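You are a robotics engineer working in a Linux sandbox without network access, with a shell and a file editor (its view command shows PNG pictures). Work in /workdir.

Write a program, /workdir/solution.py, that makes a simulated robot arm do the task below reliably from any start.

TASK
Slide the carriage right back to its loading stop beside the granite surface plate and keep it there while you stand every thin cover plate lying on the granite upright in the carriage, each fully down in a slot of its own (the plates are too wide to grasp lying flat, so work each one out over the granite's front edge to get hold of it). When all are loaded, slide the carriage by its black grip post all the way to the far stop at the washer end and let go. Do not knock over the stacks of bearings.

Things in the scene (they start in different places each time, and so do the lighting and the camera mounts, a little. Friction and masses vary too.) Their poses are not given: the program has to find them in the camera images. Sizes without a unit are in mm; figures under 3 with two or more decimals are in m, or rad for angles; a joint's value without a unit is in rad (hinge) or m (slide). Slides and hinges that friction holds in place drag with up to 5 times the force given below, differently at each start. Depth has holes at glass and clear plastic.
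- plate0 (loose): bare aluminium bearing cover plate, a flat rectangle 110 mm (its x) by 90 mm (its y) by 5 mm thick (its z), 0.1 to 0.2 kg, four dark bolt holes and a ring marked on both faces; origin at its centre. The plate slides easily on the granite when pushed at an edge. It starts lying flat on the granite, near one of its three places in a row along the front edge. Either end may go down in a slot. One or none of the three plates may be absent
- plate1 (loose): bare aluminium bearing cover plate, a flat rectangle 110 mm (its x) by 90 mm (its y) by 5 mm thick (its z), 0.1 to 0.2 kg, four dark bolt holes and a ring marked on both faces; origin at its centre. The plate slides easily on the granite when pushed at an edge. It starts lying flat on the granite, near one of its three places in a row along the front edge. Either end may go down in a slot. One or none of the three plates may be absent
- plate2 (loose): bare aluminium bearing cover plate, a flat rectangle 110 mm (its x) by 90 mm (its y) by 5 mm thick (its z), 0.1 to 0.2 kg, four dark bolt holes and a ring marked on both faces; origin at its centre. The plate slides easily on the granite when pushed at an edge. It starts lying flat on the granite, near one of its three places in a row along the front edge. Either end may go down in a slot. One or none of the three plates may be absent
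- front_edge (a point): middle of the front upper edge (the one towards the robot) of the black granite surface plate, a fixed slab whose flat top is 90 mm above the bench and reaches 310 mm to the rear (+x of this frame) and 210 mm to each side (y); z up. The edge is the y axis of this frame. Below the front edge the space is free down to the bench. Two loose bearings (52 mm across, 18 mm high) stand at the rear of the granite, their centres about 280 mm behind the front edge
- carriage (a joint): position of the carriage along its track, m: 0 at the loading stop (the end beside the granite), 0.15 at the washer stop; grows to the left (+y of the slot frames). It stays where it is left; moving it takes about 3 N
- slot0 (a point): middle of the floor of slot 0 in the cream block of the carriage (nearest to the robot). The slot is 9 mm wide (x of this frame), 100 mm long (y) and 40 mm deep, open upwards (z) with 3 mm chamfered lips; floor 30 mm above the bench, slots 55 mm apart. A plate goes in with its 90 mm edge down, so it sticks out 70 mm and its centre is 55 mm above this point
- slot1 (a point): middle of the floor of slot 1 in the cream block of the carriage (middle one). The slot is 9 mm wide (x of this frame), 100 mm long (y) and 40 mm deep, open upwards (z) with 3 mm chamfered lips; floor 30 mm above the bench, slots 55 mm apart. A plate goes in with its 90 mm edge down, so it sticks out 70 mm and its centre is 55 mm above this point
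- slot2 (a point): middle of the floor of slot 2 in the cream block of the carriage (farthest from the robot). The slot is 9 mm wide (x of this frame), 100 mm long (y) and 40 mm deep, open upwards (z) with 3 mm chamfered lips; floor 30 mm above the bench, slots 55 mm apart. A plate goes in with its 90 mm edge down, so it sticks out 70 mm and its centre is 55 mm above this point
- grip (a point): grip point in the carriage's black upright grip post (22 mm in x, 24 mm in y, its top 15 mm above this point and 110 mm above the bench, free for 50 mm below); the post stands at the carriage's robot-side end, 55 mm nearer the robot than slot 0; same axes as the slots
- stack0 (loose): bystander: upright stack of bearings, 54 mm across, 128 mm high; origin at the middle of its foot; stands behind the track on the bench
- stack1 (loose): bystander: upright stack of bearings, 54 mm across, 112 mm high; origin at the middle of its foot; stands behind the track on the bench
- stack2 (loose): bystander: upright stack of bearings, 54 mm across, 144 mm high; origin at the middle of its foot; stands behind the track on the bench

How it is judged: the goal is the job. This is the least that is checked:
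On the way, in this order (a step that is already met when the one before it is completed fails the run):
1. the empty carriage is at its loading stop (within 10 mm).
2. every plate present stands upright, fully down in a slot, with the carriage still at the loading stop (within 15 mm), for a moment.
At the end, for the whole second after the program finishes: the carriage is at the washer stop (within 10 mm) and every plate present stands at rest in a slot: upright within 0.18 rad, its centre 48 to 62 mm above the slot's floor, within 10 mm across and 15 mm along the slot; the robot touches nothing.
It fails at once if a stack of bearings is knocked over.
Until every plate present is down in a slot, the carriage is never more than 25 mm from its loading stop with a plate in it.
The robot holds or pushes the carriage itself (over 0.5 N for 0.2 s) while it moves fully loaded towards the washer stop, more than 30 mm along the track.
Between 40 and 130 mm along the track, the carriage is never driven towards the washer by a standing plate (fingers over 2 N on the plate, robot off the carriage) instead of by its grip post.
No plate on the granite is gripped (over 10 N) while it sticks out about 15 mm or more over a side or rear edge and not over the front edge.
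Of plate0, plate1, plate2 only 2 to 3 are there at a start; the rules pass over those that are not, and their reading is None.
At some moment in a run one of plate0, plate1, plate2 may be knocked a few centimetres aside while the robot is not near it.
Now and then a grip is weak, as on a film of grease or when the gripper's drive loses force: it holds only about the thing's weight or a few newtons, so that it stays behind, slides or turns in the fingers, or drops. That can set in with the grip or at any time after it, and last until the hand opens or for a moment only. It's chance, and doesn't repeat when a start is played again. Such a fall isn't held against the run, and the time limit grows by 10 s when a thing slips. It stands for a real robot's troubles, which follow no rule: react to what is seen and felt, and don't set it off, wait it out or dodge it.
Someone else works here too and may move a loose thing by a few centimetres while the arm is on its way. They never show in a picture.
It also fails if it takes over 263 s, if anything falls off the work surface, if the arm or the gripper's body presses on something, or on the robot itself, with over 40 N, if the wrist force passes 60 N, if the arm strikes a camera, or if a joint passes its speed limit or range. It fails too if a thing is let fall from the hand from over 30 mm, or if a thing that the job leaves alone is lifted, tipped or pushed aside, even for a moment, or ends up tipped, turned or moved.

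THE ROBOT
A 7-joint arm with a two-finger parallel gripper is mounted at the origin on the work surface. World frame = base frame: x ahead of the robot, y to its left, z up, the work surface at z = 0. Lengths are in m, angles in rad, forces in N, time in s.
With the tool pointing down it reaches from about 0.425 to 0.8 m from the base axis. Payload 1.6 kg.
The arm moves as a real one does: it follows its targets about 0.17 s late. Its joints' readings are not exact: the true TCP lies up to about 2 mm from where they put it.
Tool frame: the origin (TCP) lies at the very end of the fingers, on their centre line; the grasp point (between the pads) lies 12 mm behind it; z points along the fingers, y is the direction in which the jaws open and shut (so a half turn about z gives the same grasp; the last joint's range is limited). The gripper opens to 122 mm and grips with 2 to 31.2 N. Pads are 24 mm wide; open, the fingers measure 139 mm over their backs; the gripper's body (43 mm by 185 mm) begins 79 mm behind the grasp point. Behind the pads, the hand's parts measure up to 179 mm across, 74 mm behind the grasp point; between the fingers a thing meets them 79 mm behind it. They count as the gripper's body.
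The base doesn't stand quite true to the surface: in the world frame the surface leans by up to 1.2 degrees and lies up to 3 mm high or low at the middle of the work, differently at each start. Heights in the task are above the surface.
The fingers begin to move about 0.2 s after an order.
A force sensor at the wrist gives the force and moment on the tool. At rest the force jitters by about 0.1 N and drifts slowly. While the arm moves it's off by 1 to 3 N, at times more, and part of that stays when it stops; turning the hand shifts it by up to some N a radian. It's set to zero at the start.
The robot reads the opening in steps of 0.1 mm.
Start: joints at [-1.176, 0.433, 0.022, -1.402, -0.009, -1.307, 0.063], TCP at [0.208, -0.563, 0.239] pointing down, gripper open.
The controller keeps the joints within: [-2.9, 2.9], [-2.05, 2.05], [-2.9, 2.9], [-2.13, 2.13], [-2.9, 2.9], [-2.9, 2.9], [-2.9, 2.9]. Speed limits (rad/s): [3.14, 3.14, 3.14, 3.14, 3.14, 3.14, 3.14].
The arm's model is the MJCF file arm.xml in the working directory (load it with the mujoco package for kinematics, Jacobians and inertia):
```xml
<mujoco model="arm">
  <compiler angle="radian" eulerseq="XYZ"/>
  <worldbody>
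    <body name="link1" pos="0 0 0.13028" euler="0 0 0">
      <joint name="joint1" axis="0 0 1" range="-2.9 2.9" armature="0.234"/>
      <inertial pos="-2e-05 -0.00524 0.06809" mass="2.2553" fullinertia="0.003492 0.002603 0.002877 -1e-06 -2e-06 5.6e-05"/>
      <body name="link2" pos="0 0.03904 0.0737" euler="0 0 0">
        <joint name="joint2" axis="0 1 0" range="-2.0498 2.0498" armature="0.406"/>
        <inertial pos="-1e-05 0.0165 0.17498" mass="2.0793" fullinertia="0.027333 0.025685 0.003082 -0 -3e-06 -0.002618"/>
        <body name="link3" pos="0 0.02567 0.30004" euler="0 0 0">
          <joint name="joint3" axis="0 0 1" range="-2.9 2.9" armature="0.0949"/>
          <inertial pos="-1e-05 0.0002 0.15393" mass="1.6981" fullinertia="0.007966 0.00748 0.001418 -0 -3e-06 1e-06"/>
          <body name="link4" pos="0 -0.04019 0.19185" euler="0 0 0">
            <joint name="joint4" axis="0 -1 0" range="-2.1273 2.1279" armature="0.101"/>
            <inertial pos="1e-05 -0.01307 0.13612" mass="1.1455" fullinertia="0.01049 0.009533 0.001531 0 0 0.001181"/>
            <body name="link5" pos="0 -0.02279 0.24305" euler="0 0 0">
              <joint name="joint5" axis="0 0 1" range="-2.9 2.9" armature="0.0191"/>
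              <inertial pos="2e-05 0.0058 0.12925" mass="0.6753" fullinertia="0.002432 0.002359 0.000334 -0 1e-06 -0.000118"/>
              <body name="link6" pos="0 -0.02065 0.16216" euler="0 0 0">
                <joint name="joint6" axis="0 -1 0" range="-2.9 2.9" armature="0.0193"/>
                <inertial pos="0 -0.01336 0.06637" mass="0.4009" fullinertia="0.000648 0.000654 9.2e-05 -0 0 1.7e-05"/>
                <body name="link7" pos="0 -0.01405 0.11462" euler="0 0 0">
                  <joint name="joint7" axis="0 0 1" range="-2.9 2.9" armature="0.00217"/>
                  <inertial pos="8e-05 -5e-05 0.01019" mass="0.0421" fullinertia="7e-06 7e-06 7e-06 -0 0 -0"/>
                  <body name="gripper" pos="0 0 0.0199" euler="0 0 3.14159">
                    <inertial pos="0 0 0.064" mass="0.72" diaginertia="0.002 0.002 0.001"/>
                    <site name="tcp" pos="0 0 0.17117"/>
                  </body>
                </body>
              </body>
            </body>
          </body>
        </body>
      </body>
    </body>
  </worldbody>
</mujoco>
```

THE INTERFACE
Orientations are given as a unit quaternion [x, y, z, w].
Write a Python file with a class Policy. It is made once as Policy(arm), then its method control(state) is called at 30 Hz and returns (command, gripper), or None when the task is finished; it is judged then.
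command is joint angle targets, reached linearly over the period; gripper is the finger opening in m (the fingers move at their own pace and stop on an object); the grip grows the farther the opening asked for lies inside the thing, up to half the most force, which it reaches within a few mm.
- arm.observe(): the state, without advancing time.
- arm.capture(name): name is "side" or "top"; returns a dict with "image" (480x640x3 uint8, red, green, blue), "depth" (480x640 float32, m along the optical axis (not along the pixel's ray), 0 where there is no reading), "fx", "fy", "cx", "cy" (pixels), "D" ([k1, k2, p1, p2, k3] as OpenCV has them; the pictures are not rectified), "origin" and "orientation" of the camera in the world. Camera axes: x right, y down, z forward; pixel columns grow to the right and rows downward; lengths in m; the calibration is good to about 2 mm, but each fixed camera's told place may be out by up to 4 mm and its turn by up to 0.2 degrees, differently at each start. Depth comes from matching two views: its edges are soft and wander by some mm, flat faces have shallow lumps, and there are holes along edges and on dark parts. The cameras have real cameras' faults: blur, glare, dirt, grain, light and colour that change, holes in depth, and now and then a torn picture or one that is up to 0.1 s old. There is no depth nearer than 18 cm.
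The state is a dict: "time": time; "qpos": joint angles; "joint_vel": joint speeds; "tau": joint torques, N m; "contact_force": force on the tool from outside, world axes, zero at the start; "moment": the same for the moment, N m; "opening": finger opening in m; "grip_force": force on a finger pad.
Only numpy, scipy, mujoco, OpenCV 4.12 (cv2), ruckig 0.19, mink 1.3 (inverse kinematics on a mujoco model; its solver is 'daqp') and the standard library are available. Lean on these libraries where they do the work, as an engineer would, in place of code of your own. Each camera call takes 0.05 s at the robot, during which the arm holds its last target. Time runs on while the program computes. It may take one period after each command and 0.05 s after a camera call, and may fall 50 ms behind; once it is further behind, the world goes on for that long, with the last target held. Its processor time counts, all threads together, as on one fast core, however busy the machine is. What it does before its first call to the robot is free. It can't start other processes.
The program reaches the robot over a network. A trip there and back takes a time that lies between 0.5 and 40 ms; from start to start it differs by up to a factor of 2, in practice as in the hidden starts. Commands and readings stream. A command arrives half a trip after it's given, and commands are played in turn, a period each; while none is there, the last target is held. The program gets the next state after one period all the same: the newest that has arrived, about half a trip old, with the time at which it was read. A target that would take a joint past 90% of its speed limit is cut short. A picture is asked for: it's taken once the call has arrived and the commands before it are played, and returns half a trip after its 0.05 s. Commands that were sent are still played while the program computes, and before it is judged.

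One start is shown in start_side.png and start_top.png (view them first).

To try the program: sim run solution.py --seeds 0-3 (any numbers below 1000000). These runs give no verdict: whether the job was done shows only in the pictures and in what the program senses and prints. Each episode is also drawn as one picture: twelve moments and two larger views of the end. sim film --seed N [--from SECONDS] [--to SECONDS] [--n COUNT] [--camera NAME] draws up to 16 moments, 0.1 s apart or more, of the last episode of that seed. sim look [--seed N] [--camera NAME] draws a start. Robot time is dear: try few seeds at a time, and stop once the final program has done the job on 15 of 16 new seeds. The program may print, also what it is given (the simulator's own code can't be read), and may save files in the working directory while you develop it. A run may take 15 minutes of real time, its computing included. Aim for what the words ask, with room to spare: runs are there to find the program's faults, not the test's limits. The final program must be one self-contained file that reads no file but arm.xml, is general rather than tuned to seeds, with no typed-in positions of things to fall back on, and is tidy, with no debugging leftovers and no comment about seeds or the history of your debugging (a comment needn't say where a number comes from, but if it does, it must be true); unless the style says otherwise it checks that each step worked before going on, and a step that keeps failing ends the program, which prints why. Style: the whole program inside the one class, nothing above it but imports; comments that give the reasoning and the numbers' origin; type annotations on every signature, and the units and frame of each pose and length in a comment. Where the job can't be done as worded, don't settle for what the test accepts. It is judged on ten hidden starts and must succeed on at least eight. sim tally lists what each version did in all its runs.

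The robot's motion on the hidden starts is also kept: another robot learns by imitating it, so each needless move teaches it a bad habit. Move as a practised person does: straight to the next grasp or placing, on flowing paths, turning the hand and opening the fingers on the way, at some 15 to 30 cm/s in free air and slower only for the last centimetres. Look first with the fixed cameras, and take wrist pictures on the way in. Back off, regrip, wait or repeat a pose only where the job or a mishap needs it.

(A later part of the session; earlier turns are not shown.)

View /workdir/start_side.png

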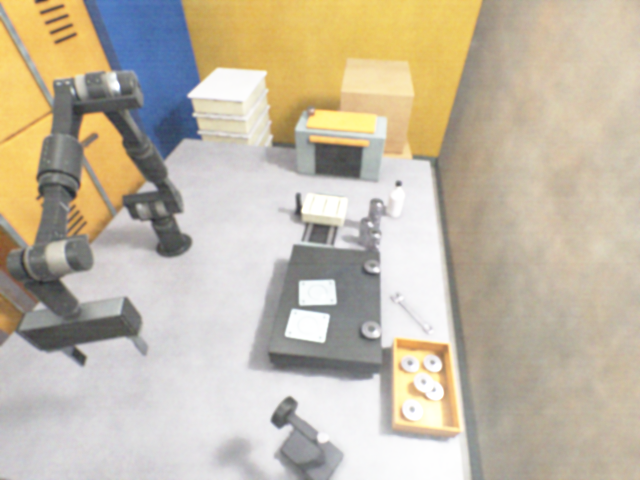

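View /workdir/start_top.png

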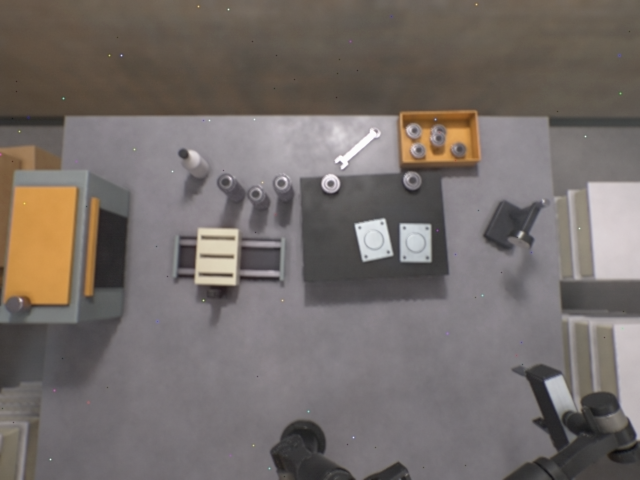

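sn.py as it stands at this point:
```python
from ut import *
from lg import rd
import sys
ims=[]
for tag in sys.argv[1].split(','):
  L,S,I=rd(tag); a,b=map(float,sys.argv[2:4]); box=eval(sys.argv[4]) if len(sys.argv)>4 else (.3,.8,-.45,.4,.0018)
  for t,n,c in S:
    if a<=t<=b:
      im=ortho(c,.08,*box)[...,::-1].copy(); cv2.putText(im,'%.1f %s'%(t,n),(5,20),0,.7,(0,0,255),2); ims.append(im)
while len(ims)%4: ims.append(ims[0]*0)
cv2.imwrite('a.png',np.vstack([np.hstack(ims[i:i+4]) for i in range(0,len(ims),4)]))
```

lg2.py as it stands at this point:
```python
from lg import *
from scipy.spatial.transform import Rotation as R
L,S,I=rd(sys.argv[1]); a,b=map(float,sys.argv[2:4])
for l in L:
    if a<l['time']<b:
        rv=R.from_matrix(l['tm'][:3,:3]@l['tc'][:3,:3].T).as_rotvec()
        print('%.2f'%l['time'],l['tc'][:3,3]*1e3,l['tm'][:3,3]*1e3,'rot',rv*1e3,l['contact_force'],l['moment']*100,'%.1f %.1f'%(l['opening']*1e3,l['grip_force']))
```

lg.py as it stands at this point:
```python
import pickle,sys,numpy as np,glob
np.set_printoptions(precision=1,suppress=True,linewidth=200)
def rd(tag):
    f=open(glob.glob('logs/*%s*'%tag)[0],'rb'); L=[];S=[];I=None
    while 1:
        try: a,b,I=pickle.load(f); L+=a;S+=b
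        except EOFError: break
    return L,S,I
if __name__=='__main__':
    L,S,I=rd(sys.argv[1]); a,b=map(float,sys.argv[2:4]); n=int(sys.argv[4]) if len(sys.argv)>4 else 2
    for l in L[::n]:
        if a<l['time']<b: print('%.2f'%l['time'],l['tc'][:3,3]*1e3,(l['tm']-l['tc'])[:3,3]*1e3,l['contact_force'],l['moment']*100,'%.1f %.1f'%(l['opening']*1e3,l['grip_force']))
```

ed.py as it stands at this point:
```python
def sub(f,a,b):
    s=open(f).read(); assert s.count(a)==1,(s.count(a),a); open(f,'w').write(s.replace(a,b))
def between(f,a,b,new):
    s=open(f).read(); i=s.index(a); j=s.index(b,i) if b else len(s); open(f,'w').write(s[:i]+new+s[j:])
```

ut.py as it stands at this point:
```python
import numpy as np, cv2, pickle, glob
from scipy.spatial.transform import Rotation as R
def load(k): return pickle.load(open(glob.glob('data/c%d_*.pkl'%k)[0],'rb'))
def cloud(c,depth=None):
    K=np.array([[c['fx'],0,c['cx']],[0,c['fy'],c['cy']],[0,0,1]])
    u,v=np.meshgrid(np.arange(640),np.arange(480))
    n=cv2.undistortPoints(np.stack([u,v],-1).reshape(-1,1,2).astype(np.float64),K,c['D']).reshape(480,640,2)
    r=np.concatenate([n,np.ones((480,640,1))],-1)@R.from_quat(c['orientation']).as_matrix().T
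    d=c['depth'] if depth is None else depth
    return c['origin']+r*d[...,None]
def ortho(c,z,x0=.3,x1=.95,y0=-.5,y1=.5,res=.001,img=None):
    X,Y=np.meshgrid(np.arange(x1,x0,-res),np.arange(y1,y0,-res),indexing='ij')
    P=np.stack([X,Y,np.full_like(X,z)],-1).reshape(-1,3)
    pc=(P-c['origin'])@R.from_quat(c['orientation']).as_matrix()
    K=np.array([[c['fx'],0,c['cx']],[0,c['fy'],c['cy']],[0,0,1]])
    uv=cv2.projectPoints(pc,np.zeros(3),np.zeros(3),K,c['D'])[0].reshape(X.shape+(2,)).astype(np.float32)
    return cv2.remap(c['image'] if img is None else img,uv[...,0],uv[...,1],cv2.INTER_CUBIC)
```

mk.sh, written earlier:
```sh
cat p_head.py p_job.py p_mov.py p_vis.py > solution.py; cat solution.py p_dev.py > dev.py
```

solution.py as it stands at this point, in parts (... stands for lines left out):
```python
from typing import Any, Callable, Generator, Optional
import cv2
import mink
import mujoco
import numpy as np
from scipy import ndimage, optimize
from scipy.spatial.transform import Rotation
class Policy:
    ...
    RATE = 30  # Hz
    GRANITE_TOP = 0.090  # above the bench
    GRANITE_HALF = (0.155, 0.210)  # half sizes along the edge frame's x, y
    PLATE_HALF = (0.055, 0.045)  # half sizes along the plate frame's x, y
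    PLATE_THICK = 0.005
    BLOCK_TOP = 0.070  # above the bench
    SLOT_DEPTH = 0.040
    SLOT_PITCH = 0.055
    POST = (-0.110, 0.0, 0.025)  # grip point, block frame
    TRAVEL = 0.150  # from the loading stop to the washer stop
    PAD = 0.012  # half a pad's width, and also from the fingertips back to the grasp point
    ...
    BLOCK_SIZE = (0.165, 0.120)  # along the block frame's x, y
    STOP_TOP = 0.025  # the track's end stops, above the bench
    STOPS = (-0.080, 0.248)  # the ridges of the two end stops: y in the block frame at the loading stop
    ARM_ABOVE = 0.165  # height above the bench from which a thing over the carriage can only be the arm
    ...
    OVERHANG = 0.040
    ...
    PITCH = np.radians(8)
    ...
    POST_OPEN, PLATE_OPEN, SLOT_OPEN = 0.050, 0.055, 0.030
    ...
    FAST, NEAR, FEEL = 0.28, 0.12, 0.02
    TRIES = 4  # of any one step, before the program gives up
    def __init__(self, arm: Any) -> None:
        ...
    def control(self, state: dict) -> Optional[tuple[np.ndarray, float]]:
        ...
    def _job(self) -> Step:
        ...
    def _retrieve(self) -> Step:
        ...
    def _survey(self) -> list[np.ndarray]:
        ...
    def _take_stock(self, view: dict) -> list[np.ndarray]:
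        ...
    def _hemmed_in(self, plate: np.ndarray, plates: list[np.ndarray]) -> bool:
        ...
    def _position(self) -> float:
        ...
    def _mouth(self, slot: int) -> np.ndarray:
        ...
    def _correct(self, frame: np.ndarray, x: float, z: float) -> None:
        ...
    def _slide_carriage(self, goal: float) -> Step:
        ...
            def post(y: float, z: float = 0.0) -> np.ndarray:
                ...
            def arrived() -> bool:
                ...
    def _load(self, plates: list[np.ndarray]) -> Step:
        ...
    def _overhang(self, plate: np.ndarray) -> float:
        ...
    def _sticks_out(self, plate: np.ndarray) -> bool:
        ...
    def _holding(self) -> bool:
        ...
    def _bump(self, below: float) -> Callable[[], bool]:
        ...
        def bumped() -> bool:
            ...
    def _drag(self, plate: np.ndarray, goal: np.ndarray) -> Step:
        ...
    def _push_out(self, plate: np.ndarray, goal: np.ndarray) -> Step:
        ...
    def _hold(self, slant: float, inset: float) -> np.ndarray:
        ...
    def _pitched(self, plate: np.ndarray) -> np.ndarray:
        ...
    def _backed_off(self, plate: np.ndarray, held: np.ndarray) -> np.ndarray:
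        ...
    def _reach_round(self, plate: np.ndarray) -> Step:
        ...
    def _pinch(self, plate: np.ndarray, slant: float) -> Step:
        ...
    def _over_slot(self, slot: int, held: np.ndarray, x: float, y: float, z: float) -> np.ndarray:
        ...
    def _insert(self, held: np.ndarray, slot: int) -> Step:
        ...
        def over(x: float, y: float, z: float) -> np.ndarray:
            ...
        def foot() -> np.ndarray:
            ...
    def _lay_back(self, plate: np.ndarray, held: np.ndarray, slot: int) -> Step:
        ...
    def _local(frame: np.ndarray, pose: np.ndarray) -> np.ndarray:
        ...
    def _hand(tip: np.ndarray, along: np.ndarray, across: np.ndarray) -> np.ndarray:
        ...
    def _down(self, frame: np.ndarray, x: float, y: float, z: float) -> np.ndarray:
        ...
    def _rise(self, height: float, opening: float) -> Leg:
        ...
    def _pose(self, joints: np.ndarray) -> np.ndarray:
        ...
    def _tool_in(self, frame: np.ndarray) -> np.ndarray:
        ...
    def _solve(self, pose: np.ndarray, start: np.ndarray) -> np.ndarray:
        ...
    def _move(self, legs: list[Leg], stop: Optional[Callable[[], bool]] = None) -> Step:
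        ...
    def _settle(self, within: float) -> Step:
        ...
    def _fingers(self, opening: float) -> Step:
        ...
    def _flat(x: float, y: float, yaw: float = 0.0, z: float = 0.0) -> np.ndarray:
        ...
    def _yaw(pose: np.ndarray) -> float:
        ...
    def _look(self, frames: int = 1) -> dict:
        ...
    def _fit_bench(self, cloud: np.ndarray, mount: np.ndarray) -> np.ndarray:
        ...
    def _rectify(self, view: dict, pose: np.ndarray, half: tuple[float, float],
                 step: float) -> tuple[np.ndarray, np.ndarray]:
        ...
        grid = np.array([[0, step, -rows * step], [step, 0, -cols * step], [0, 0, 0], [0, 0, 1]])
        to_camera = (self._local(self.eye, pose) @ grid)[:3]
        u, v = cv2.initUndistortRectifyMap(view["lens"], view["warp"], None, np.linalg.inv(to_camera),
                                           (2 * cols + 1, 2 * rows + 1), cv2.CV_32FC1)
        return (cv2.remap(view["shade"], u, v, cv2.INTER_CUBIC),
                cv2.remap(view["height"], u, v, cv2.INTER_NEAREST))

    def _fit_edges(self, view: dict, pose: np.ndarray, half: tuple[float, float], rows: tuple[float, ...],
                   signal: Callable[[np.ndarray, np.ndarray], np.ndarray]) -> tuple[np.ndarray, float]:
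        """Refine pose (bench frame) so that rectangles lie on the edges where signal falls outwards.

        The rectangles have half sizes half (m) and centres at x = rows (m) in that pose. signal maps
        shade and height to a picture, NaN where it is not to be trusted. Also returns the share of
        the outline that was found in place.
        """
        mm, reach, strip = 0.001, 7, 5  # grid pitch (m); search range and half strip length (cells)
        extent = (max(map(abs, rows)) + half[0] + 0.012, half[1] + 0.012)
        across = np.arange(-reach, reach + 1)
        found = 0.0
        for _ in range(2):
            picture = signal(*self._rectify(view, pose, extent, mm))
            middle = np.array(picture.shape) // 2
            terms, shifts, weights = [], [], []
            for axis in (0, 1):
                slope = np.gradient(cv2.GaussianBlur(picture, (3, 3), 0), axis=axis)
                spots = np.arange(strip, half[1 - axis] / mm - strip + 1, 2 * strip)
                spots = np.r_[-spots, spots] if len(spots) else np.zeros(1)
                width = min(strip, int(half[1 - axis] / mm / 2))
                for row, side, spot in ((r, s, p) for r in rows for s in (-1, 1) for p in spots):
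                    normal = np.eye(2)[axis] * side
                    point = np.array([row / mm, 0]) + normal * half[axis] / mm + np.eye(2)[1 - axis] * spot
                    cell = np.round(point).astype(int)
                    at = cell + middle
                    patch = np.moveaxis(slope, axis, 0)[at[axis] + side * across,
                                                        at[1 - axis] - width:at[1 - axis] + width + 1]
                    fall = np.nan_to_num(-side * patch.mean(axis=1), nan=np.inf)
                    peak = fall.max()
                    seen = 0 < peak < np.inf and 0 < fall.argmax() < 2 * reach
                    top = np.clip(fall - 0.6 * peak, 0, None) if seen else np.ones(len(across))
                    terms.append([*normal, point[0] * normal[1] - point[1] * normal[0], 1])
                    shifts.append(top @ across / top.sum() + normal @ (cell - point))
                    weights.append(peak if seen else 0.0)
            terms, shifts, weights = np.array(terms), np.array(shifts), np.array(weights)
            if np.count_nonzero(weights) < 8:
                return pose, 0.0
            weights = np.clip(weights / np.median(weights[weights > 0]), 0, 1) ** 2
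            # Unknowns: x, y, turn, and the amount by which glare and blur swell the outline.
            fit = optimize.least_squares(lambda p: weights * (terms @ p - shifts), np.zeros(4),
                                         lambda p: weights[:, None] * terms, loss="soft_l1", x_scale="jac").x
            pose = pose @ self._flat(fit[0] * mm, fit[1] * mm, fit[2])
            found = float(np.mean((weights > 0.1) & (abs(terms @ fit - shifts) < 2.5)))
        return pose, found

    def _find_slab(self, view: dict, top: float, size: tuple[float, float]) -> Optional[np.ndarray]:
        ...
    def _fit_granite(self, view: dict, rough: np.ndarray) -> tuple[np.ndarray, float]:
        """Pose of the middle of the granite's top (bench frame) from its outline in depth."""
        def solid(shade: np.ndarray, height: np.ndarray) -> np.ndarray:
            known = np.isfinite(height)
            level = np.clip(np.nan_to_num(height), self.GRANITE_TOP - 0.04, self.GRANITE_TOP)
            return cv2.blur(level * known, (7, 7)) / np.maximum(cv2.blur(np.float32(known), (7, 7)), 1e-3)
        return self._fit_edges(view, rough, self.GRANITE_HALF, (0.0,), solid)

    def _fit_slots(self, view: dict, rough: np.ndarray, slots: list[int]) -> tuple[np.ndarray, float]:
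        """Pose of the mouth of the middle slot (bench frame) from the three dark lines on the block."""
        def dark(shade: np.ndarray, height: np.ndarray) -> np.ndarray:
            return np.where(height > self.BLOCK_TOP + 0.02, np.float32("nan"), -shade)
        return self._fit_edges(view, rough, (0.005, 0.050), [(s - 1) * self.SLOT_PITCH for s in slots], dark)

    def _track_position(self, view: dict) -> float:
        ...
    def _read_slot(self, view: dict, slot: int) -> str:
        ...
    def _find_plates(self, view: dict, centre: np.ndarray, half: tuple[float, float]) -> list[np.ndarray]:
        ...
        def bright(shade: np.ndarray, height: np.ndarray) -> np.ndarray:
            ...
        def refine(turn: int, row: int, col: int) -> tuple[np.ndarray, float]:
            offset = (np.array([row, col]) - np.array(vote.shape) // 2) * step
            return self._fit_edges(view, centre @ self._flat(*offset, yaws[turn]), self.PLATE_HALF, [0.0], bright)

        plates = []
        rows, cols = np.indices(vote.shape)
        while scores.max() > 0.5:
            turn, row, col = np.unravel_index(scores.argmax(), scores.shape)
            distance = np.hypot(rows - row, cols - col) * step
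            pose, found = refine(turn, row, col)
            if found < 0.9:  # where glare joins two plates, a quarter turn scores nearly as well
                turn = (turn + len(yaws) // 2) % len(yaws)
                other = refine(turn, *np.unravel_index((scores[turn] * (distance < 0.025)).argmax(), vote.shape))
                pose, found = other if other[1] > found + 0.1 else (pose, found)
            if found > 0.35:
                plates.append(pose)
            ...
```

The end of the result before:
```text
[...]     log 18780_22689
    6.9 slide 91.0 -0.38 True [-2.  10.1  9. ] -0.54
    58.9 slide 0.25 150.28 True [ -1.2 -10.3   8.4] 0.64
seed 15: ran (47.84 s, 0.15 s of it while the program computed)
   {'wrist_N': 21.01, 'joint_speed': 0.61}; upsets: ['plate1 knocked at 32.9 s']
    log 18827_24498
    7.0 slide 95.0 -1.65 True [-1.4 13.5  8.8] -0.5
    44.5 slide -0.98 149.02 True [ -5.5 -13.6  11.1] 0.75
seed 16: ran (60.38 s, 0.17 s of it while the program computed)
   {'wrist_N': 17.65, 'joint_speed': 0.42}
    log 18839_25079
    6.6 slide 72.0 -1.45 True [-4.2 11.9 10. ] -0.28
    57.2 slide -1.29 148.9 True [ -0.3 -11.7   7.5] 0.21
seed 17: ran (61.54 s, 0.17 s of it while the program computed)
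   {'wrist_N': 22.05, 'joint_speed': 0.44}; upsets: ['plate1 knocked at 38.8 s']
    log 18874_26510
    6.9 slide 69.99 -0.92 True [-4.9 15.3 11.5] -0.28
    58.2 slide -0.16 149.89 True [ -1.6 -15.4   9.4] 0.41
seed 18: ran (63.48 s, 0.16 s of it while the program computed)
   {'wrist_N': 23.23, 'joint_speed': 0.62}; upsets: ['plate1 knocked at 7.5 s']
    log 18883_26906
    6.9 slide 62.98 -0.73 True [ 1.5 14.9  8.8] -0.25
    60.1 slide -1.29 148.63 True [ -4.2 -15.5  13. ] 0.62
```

```bash
cd /workdir; python sn.py 18780_22692 26 120 "(.4,.85,-.5,.05,.0012)"; python lg2.py 18780_22692 28 31.2 | awk 'NR%5==0'; grep -A9 "^seed 14: ran" -A40 out_11-18.txt | grep -E "seen|pinch|insert" | cut -c1-150
```

View /workdir/a.png

```text
28.16 [ 701.5 -311.7   90. ] [ 701.6 -311.9   95.3] rot [-0.6 -0.6  0.5] [-0.2  0.2  2.6] [-1.6 -0.1  1.3] 55.0 1.3
28.32 [ 699.2 -311.6   90.1] [ 701.8 -311.9   95.1] rot [-2.6 -1.  -3.8] [-1.7  0.2  7.6] [-4.9 33.5 -1.9] 55.0 3.7
28.49 [ 688.2 -311.1   90.4] [ 701.8 -311.9   95. ] rot [-3.3 -3.1 -3. ] [-2.   1.1 14.6] [22.8 33.7 -2.8] 55.0 7.2
28.66 [ 671.8 -310.3   90.9] [ 701.6 -311.9   95.1] rot [ -8.5 -21.6  -3.8] [ 3.7 -1.  14.8] [ 25.2 -71.1 -10.6] 55.0 7.2
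28.82 [ 655.2 -309.4   91.3] [ 692.4 -308.6   95.3] rot [-11.3 -28.7  -1.1] [ 5.8 -2.5 13.2] [  -6.7 -126.8  -15.8] 55.0 6.4
28.99 [ 638.5 -308.5   91.8] [ 677.6 -304.7   95.3] rot [ -8.3 -29.3   2.1] [ 6.5 -2.2 12. ] [  12.5 -131.5  -18. ] 55.0 5.8
29.16 [ 621.8 -307.6   92.2] [ 661.3 -302.7   95.2] rot [ -7.3 -28.4   6.1] [ 6.1 -1.9 12.3] [  14.  -133.6  -10.5] 55.0 5.8
29.32 [ 605.2 -306.7   92.7] [ 644.5 -301.5   95.3] rot [ -6.8 -27.1   8.3] [ 7.8 -0.5 11.5] [  13.8 -127.8   -6.9] 55.0 5.6
29.49 [ 588.5 -305.8   93.1] [ 627.6 -300.7   95.3] rot [ -6.6 -25.8   9.3] [ 5.9 -0.8 11.6] [  15.3 -123.8   -6.5] 55.0 5.4
29.66 [ 571.9 -304.9   93.3] [ 610.6 -300.    95.3] rot [ -6.4 -24.6   9.4] [ 7.  -1.7 10.3] [  12.5 -119.3   -5.5] 55.0 5.2
29.82 [ 555.2 -304.    93.3] [ 593.8 -299.4   95.3] rot [ -6.3 -23.7   8.8] [ 5.9 -0.7 11.4] [  13.  -116.9   -6.2] 55.0 5.1
29.99 [ 539.1 -303.1   93.3] [ 577.1 -298.8   95.4] rot [ -6.4 -23.4   8.2] [ 6.7 -0.9  9.8] [  12.5 -114.9   -5.5] 55.0 5.1
30.16 [ 527.2 -302.4   93.3] [ 560.7 -298.3   95.4] rot [ -6.5 -23.    7.4] [5.6 0.1 9.6] [  13.4 -116.2   -7.8] 55.0 5.0
30.32 [ 521.2 -302.    93.3] [ 547.  -297.9   95.4] rot [ -6.7 -22.8   6.4] [ 6.1 -1.4  9.1] [  14.9 -113.8   -8.1] 55.0 5.0
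30.49 [ 519.6 -301.9   93.3] [ 538.8 -297.7   95.4] rot [ -6.9 -22.8   5.7] [ 5.5 -0.8 10.5] [  14.2 -114.8   -8.8] 55.0 4.9
30.66 [ 519.5 -301.9   93.3] [ 535.5 -297.6   95.4] rot [ -7.1 -23.1   5.2] [ 6.  -0.8 10. ] [  13.  -116.7  -10. ] 55.0 5.0
30.82 [ 519.5 -301.9   93.3] [ 534.8 -297.5   95.4] rot [ -7.2 -23.2   5.4] [ 5.9 -0.3 10.2] [  15.3 -117.4   -9.1] 55.0 5.1
30.99 [ 519.5 -301.9   93.3] [ 534.8 -297.5   95.4] rot [ -7.2 -23.4   5.1] [ 5.8 -0.6 10.4] [  14.4 -119.    -9.3] 55.0 5.1
31.16 [ 519.5 -301.9   93.5] [ 534.8 -297.5   95.4] rot [ -7.2 -23.4   5.1] [ 6.  -0.5 10.3] [  15.3 -118.3  -10.6] 55.0 5.1
    16.3 seen [(array([-1. , -1.5]), np.float64(0.2)), (array([  95. , -117.8]), np.float64(-4.5)), (array([  91.3, -236.9]), np.float64(-10.1))] 50.0
    18.2 pinch 4.92 15.59 [ 0.   0.2 -0.8] [-0.4 -1.2 -0.6]
    22.7 insert [  0.2   1.1 -41.4] [ 0.4 -0.2  1.4] 4.92 15.6
    30.7 seen [(array([0.4, 3.3]), np.float64(0.3)), (array([  91.2, -119.1]), np.float64(-10.1))] 30.0
    32.5 pinch 4.92 15.58 [-0.7  0.3 -0.2] [-0.5 -0.9 -0.7]
    37.3 insert [  0.6   0.8 -42.2] [-0.5 -0.4  1.6] 4.92 15.6
    45.6 seen [(array([0.9, 6.9]), np.float64(-1.0))] 25.0
    47.5 pinch 4.92 15.59 [-0.1 -0.1 -0.2] [-0.6 -0.6 -0.8]
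    52.3 insert [  0.7   0.7 -42.5] [-0.3 -0.2  2.6] 4.92 15.6
```

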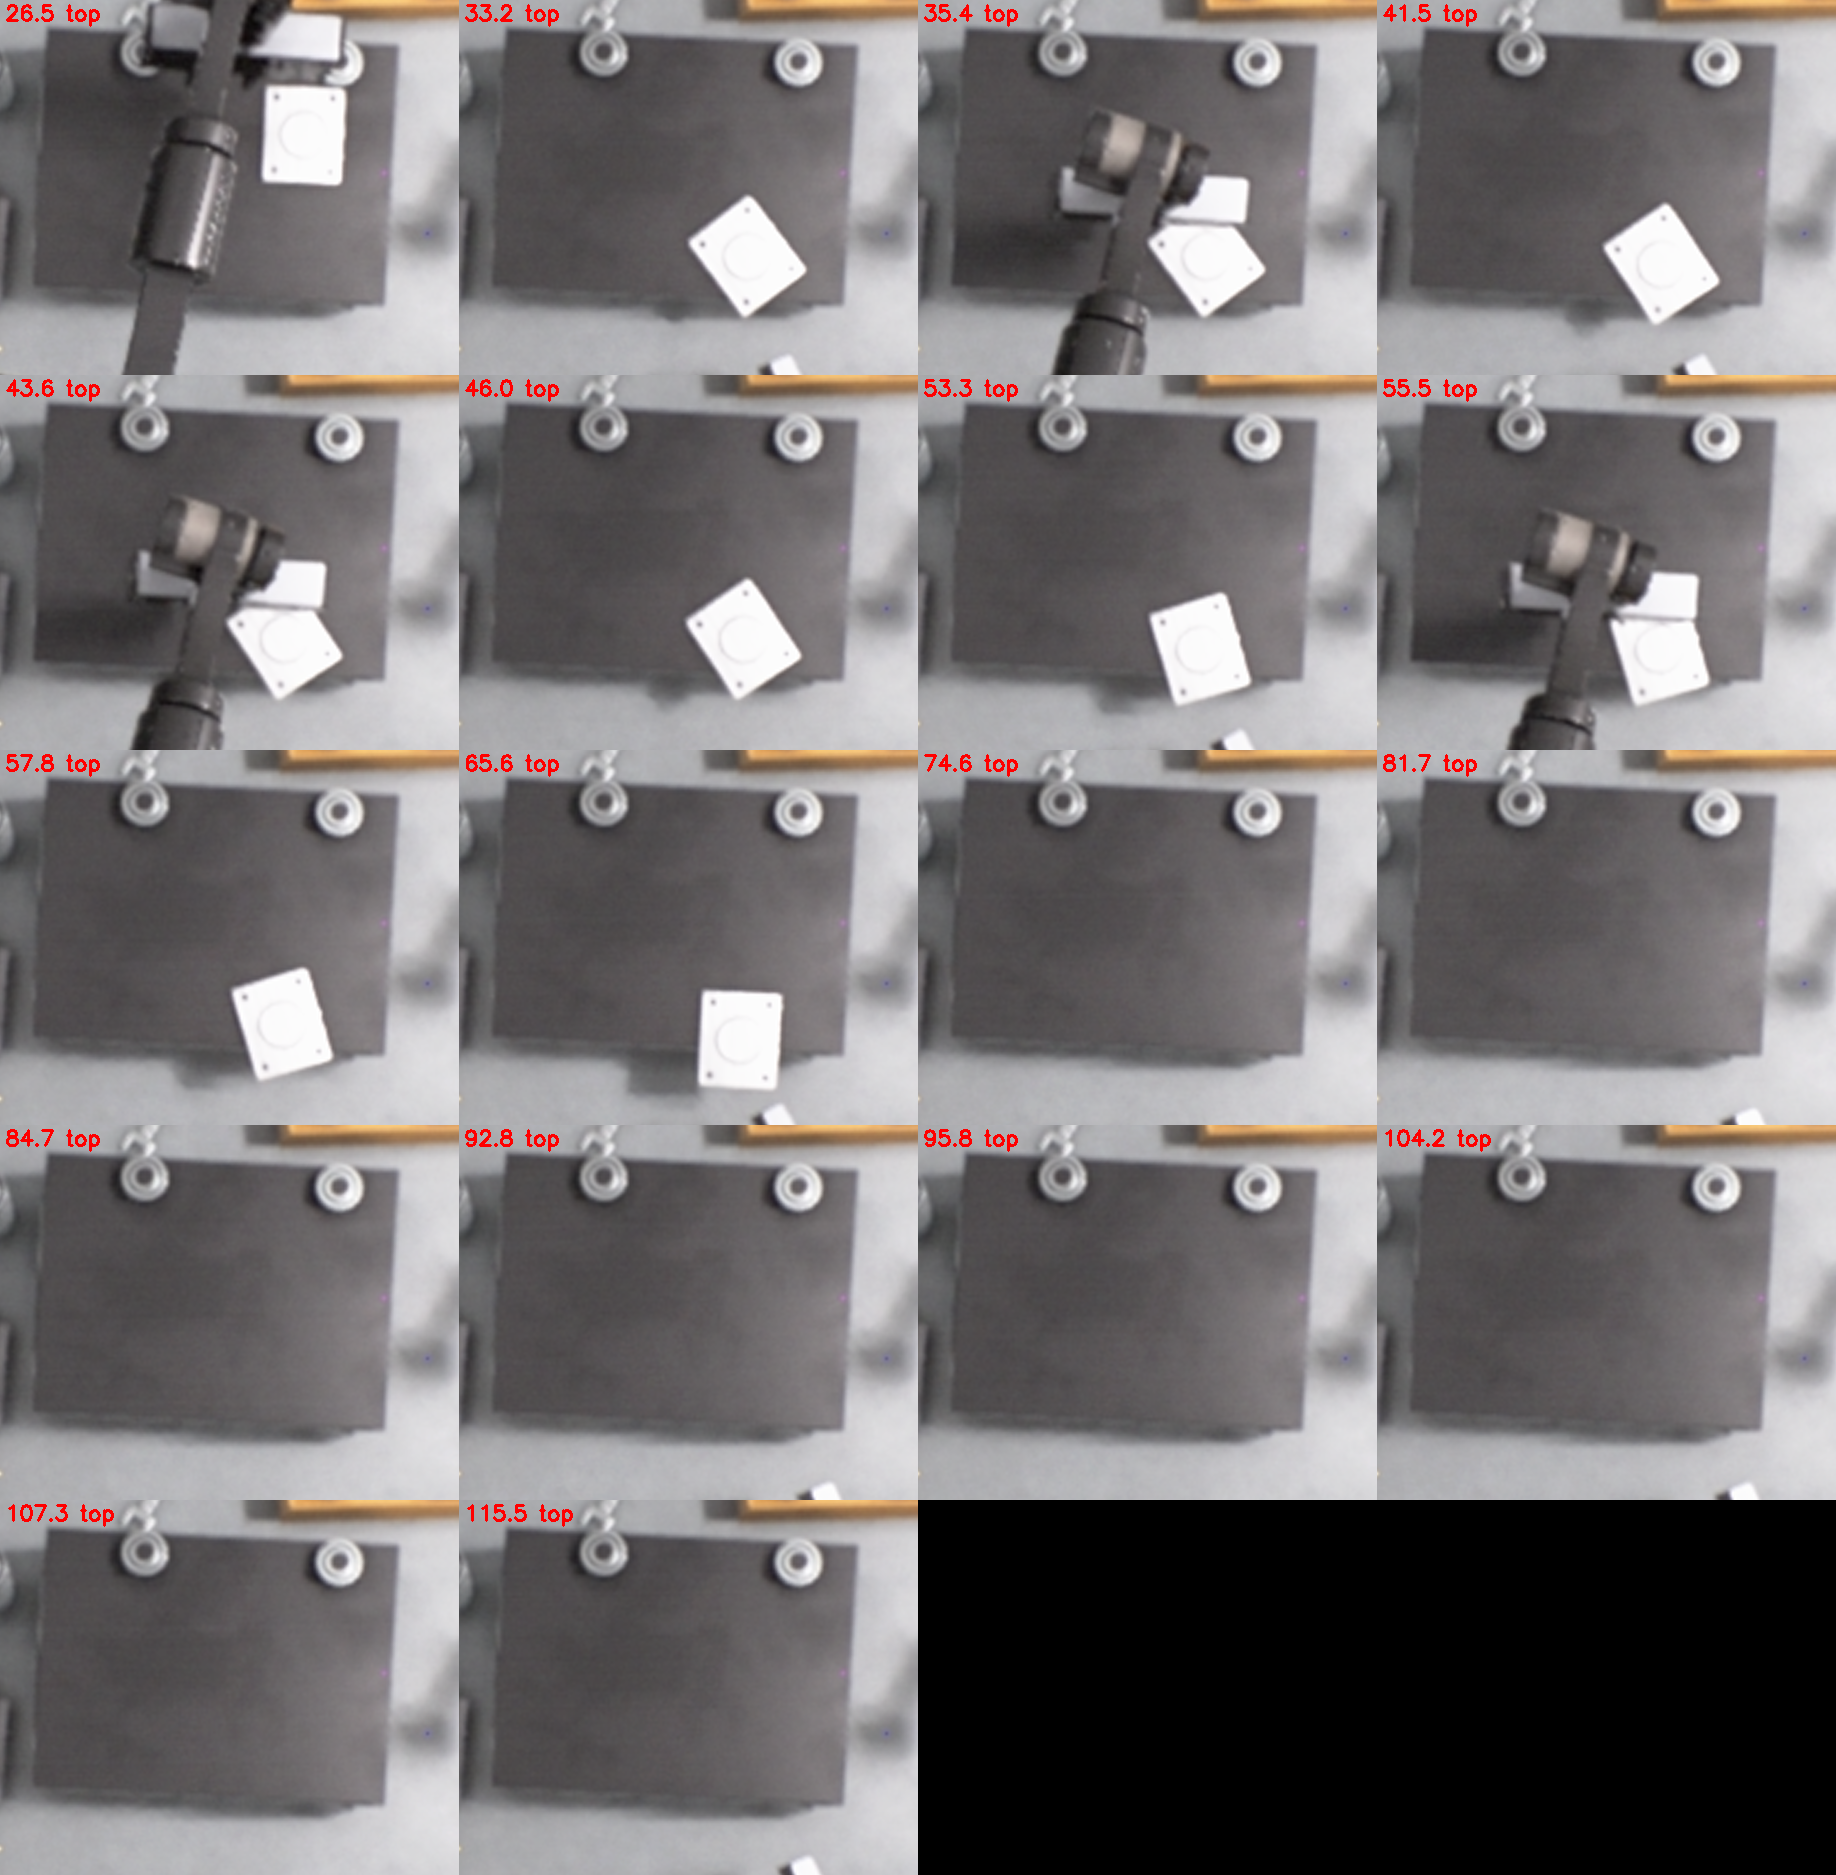

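```bash
cd /workdir; cat > an8.py <<'E'
from lg import *
import solution, inspect, re, textwrap
src=open('solution.py').read().replace("            weights = np.clip(weights / np.median","            self.pk=np.median(weights[weights>0])\n            weights = np.clip(weights / np.median").replace("                plates.append(pose)","                plates.append(pose); self.R.append((round(float(scores.max()),2),round(found,2),round(float(self.pk),1)))")
exec(src); Policy.note=lambda *a:0
class A:
    def capture(s,n): return s.c
for f in sorted(glob.glob('logs/18[4-9]*')):
    L,S,I=rd(f[5:]); a=A();P=Policy(a);P.R=[];a.c=S[0][2];P._survey()
    for t,n,c in S[1:]: a.c=c; P._take_stock(P._look())
    R=np.array(P.R); print(f,len(R),'min',R.min(0).tolist(),'med',np.median(R,0).tolist(),[r for r in P.R if r[2]<.5*np.median(R[:,2])][:4])
E
python an8.py
```

```text
logs/18401_11821.pkl 12 min [0.78, 0.83, 11.9] med [0.905, 1.0, 15.55] []
logs/18401_11822.pkl 21 min [0.59, 0.5, 5.0] med [0.88, 1.0, 17.2] [(0.71, 0.81, 5.0)]
logs/18401_11826.pkl 21 min [0.7, 0.5, 9.4] med [0.93, 1.0, 20.0] [(0.91, 0.81, 9.4), (0.9, 0.78, 9.7)]
logs/18401_11827.pkl 12 min [0.9, 0.5, 3.2] med [0.945, 1.0, 21.5] [(0.97, 0.5, 3.2)]
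logs/18497_15122.pkl 21 min [0.69, 0.53, 9.4] med [0.9, 1.0, 18.7] []
logs/18497_15123.pkl 21 min [0.75, 0.53, 3.7] med [0.9, 1.0, 18.9] [(0.9, 0.83, 3.7), (0.87, 0.86, 8.5)]
logs/18497_15124.pkl 21 min [0.57, 0.39, 1.9] med [0.9, 1.0, 18.8] [(0.97, 0.5, 1.9)]
logs/18497_15125.pkl 21 min [0.7, 0.5, 1.5] med [0.9, 1.0, 15.4] [(0.93, 0.53, 1.5)]
logs/18554_16732.pkl 21 min [0.84, 0.44, 12.2] med [0.98, 1.0, 25.2] [(0.98, 0.56, 12.2)]
logs/18554_16735.pkl 21 min [0.79, 0.53, 1.4] med [0.95, 1.0, 24.6] [(0.85, 0.83, 7.9), (0.94, 0.53, 1.4)]
logs/18560_16889.pkl 20 min [0.72, 0.5, 1.0] med [0.925, 1.0, 15.75] [(0.89, 0.53, 1.0)]
logs/18560_16892.pkl 11 min [0.87, 0.53, 21.5] med [0.97, 1.0, 25.8] []
logs/18780_22688.pkl 33 min [0.73, 0.39, 0.4] med [0.94, 0.86, 15.4] [(0.94, 0.86, 6.5), (0.94, 0.53, 6.6), (0.89, 0.67, 0.4)]
logs/18780_22689.pkl 21 min [0.58, 0.53, 8.5] med [0.91, 1.0, 20.9] [(0.58, 0.89, 8.5)]
logs/18780_22690.pkl 13 min [0.62, 0.47, 0.9] med [0.93, 1.0, 14.7] [(0.62, 0.47, 0.9)]
logs/18780_22692.pkl 26 min [0.51, 0.39, 0.4] med [0.97, 0.6799999999999999, 21.25] [(0.98, 0.72, 1.8), (0.52, 0.44, 0.7), (0.52, 0.53, 0.6), (0.53, 0.39, 0.6)]
logs/18827_24498.pkl 12 min [0.87, 0.56, 7.6] med [0.935, 1.0, 24.65] [(0.87, 0.86, 7.6)]
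logs/18839_25079.pkl 22 min [0.67, 0.39, 1.2] med [0.945, 1.0, 23.65] [(0.67, 0.39, 1.2)]
logs/18874_26510.pkl 21 min [0.7, 0.53, 3.2] med [0.91, 1.0, 19.0] [(0.96, 0.53, 3.2)]
Traceback (most recent call last):
  File "/workdir/an8.py", line 8, in <module>
    L,S,I=rd(f[5:]); a=A();P=Policy(a);P.R=[];a.c=S[0][2];P._survey()
                                                          ~~~~~~~~~^^
  File "<string>", line 154, in _survey
RuntimeError: the granite, the carriage and two or three plates were not all found
```

```bash
cd /workdir; python - <<'E'
from ed import *
sub('p_vis.py','''rows: tuple[float, ...],
                   signal: Callable[[np.ndarray, np.ndarray], np.ndarray]) -> tuple[np.ndarray, float]:''','''rows: list[float],
                   signal: Callable[[np.ndarray, np.ndarray], np.ndarray], faint: float) -> tuple[np.ndarray, float]:''')
sub('p_vis.py','''not to be trusted. Also returns the share of
        the outline that was found in place.''','''not to be trusted; a fall of less than faint per
        mm is no edge. Also returns the share of the outline that was found in place.''')
sub('p_vis.py','seen = 0 < peak','seen = faint < peak')
sub('p_vis.py','(0.0,), solid)','[0.0], solid, 0.001)')
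sub('p_vis.py','for s in slots], dark)','for s in slots], dark, 1.0)')
sub('p_vis.py','''            return self._fit_edges(view, centre @ self._flat(*offset, yaws[turn]), self.PLATE_HALF, [0.0], bright)''','''            # A plate's edge falls by 10 grey levels a mm or more, a patch of glare by about 1.
            return self._fit_edges(view, centre @ self._flat(*offset, yaws[turn]), self.PLATE_HALF, [0.0], bright, 3.0)''')
E
sh mk.sh; cat > an8.py <<'E'
from lg import *
from ut import ortho
import cv2
src=open('solution.py').read().replace("                plates.append(pose)","                plates.append(pose); self.R.append((round(float(scores.max()),2),round(found,2),(self._local(self.edge,pose)[:2,3]*1e3).round().tolist(),round(np.degrees(self._yaw(self._local(self.edge,pose))))))")
exec(src); Policy.note=lambda *a:0
class A:
    def capture(s,n):
        if s.c is None: s.i+=1; return S[s.i%3][2]
        return s.c
ims=[]
for f in sorted(glob.glob(sys.argv[1])):
    L,S,I=rd(f[5:]); a=A();a.i=0;P=Policy(a);P.R=[];a.c=None;P._survey()
    for t,n,c in S:
        a.c=c;P.R=[]; P._take_stock(P._look())
        bad=[r for r in P.R if (r[1]<.75 and r[2][0]>50) or abs(r[3])>20 or r[0]<.65]
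        if (bad or (t==0 and len(P.R)<2)) and '18780_226' not in f or '22692' in f and t>70 and P.R:
            print(f,round(t,1),P.R); im=ortho(c,.09,.4,.85,-.5,.3,.0017)[...,::-1].copy(); cv2.putText(im,f[5:16]+' %.1f'%t,(5,20),0,.6,(0,0,255),2); ims.append(im)
while len(ims)%4: ims.append(ims[0]*0)
cv2.imwrite('a.png',np.vstack([np.hstack(ims[i:i+4]) for i in range(0,len(ims),4)]))
E
python an8.py 'logs/18[4-9]*'
```

View /workdir/a.png

```text
logs/18401_11822.pkl 25.0 [(0.93, 1.0, [112.0, -121.0], 1), (0.59, 0.72, [105.0, 1.0], -5)]
logs/18401_11822.pkl 39.7 [(0.68, 0.72, [112.0, -121.0], 1)]
logs/18497_15122.pkl 25.2 [(0.98, 1.0, [111.0, -121.0], -2), (0.69, 0.53, [110.0, 76.0], 8)]
logs/18497_15122.pkl 39.9 [(0.86, 0.72, [110.0, -121.0], -2)]
logs/18497_15124.pkl 25.3 [(0.92, 1.0, [98.0, -119.0], -6), (0.57, 0.36, [114.0, 87.0], 3)]
logs/18554_16735.pkl 40.1 [(0.79, 0.69, [106.0, -116.0], -3)]
logs/18839_25079.pkl 39.2 [(0.87, 0.72, [95.0, -117.0], 4)]
```

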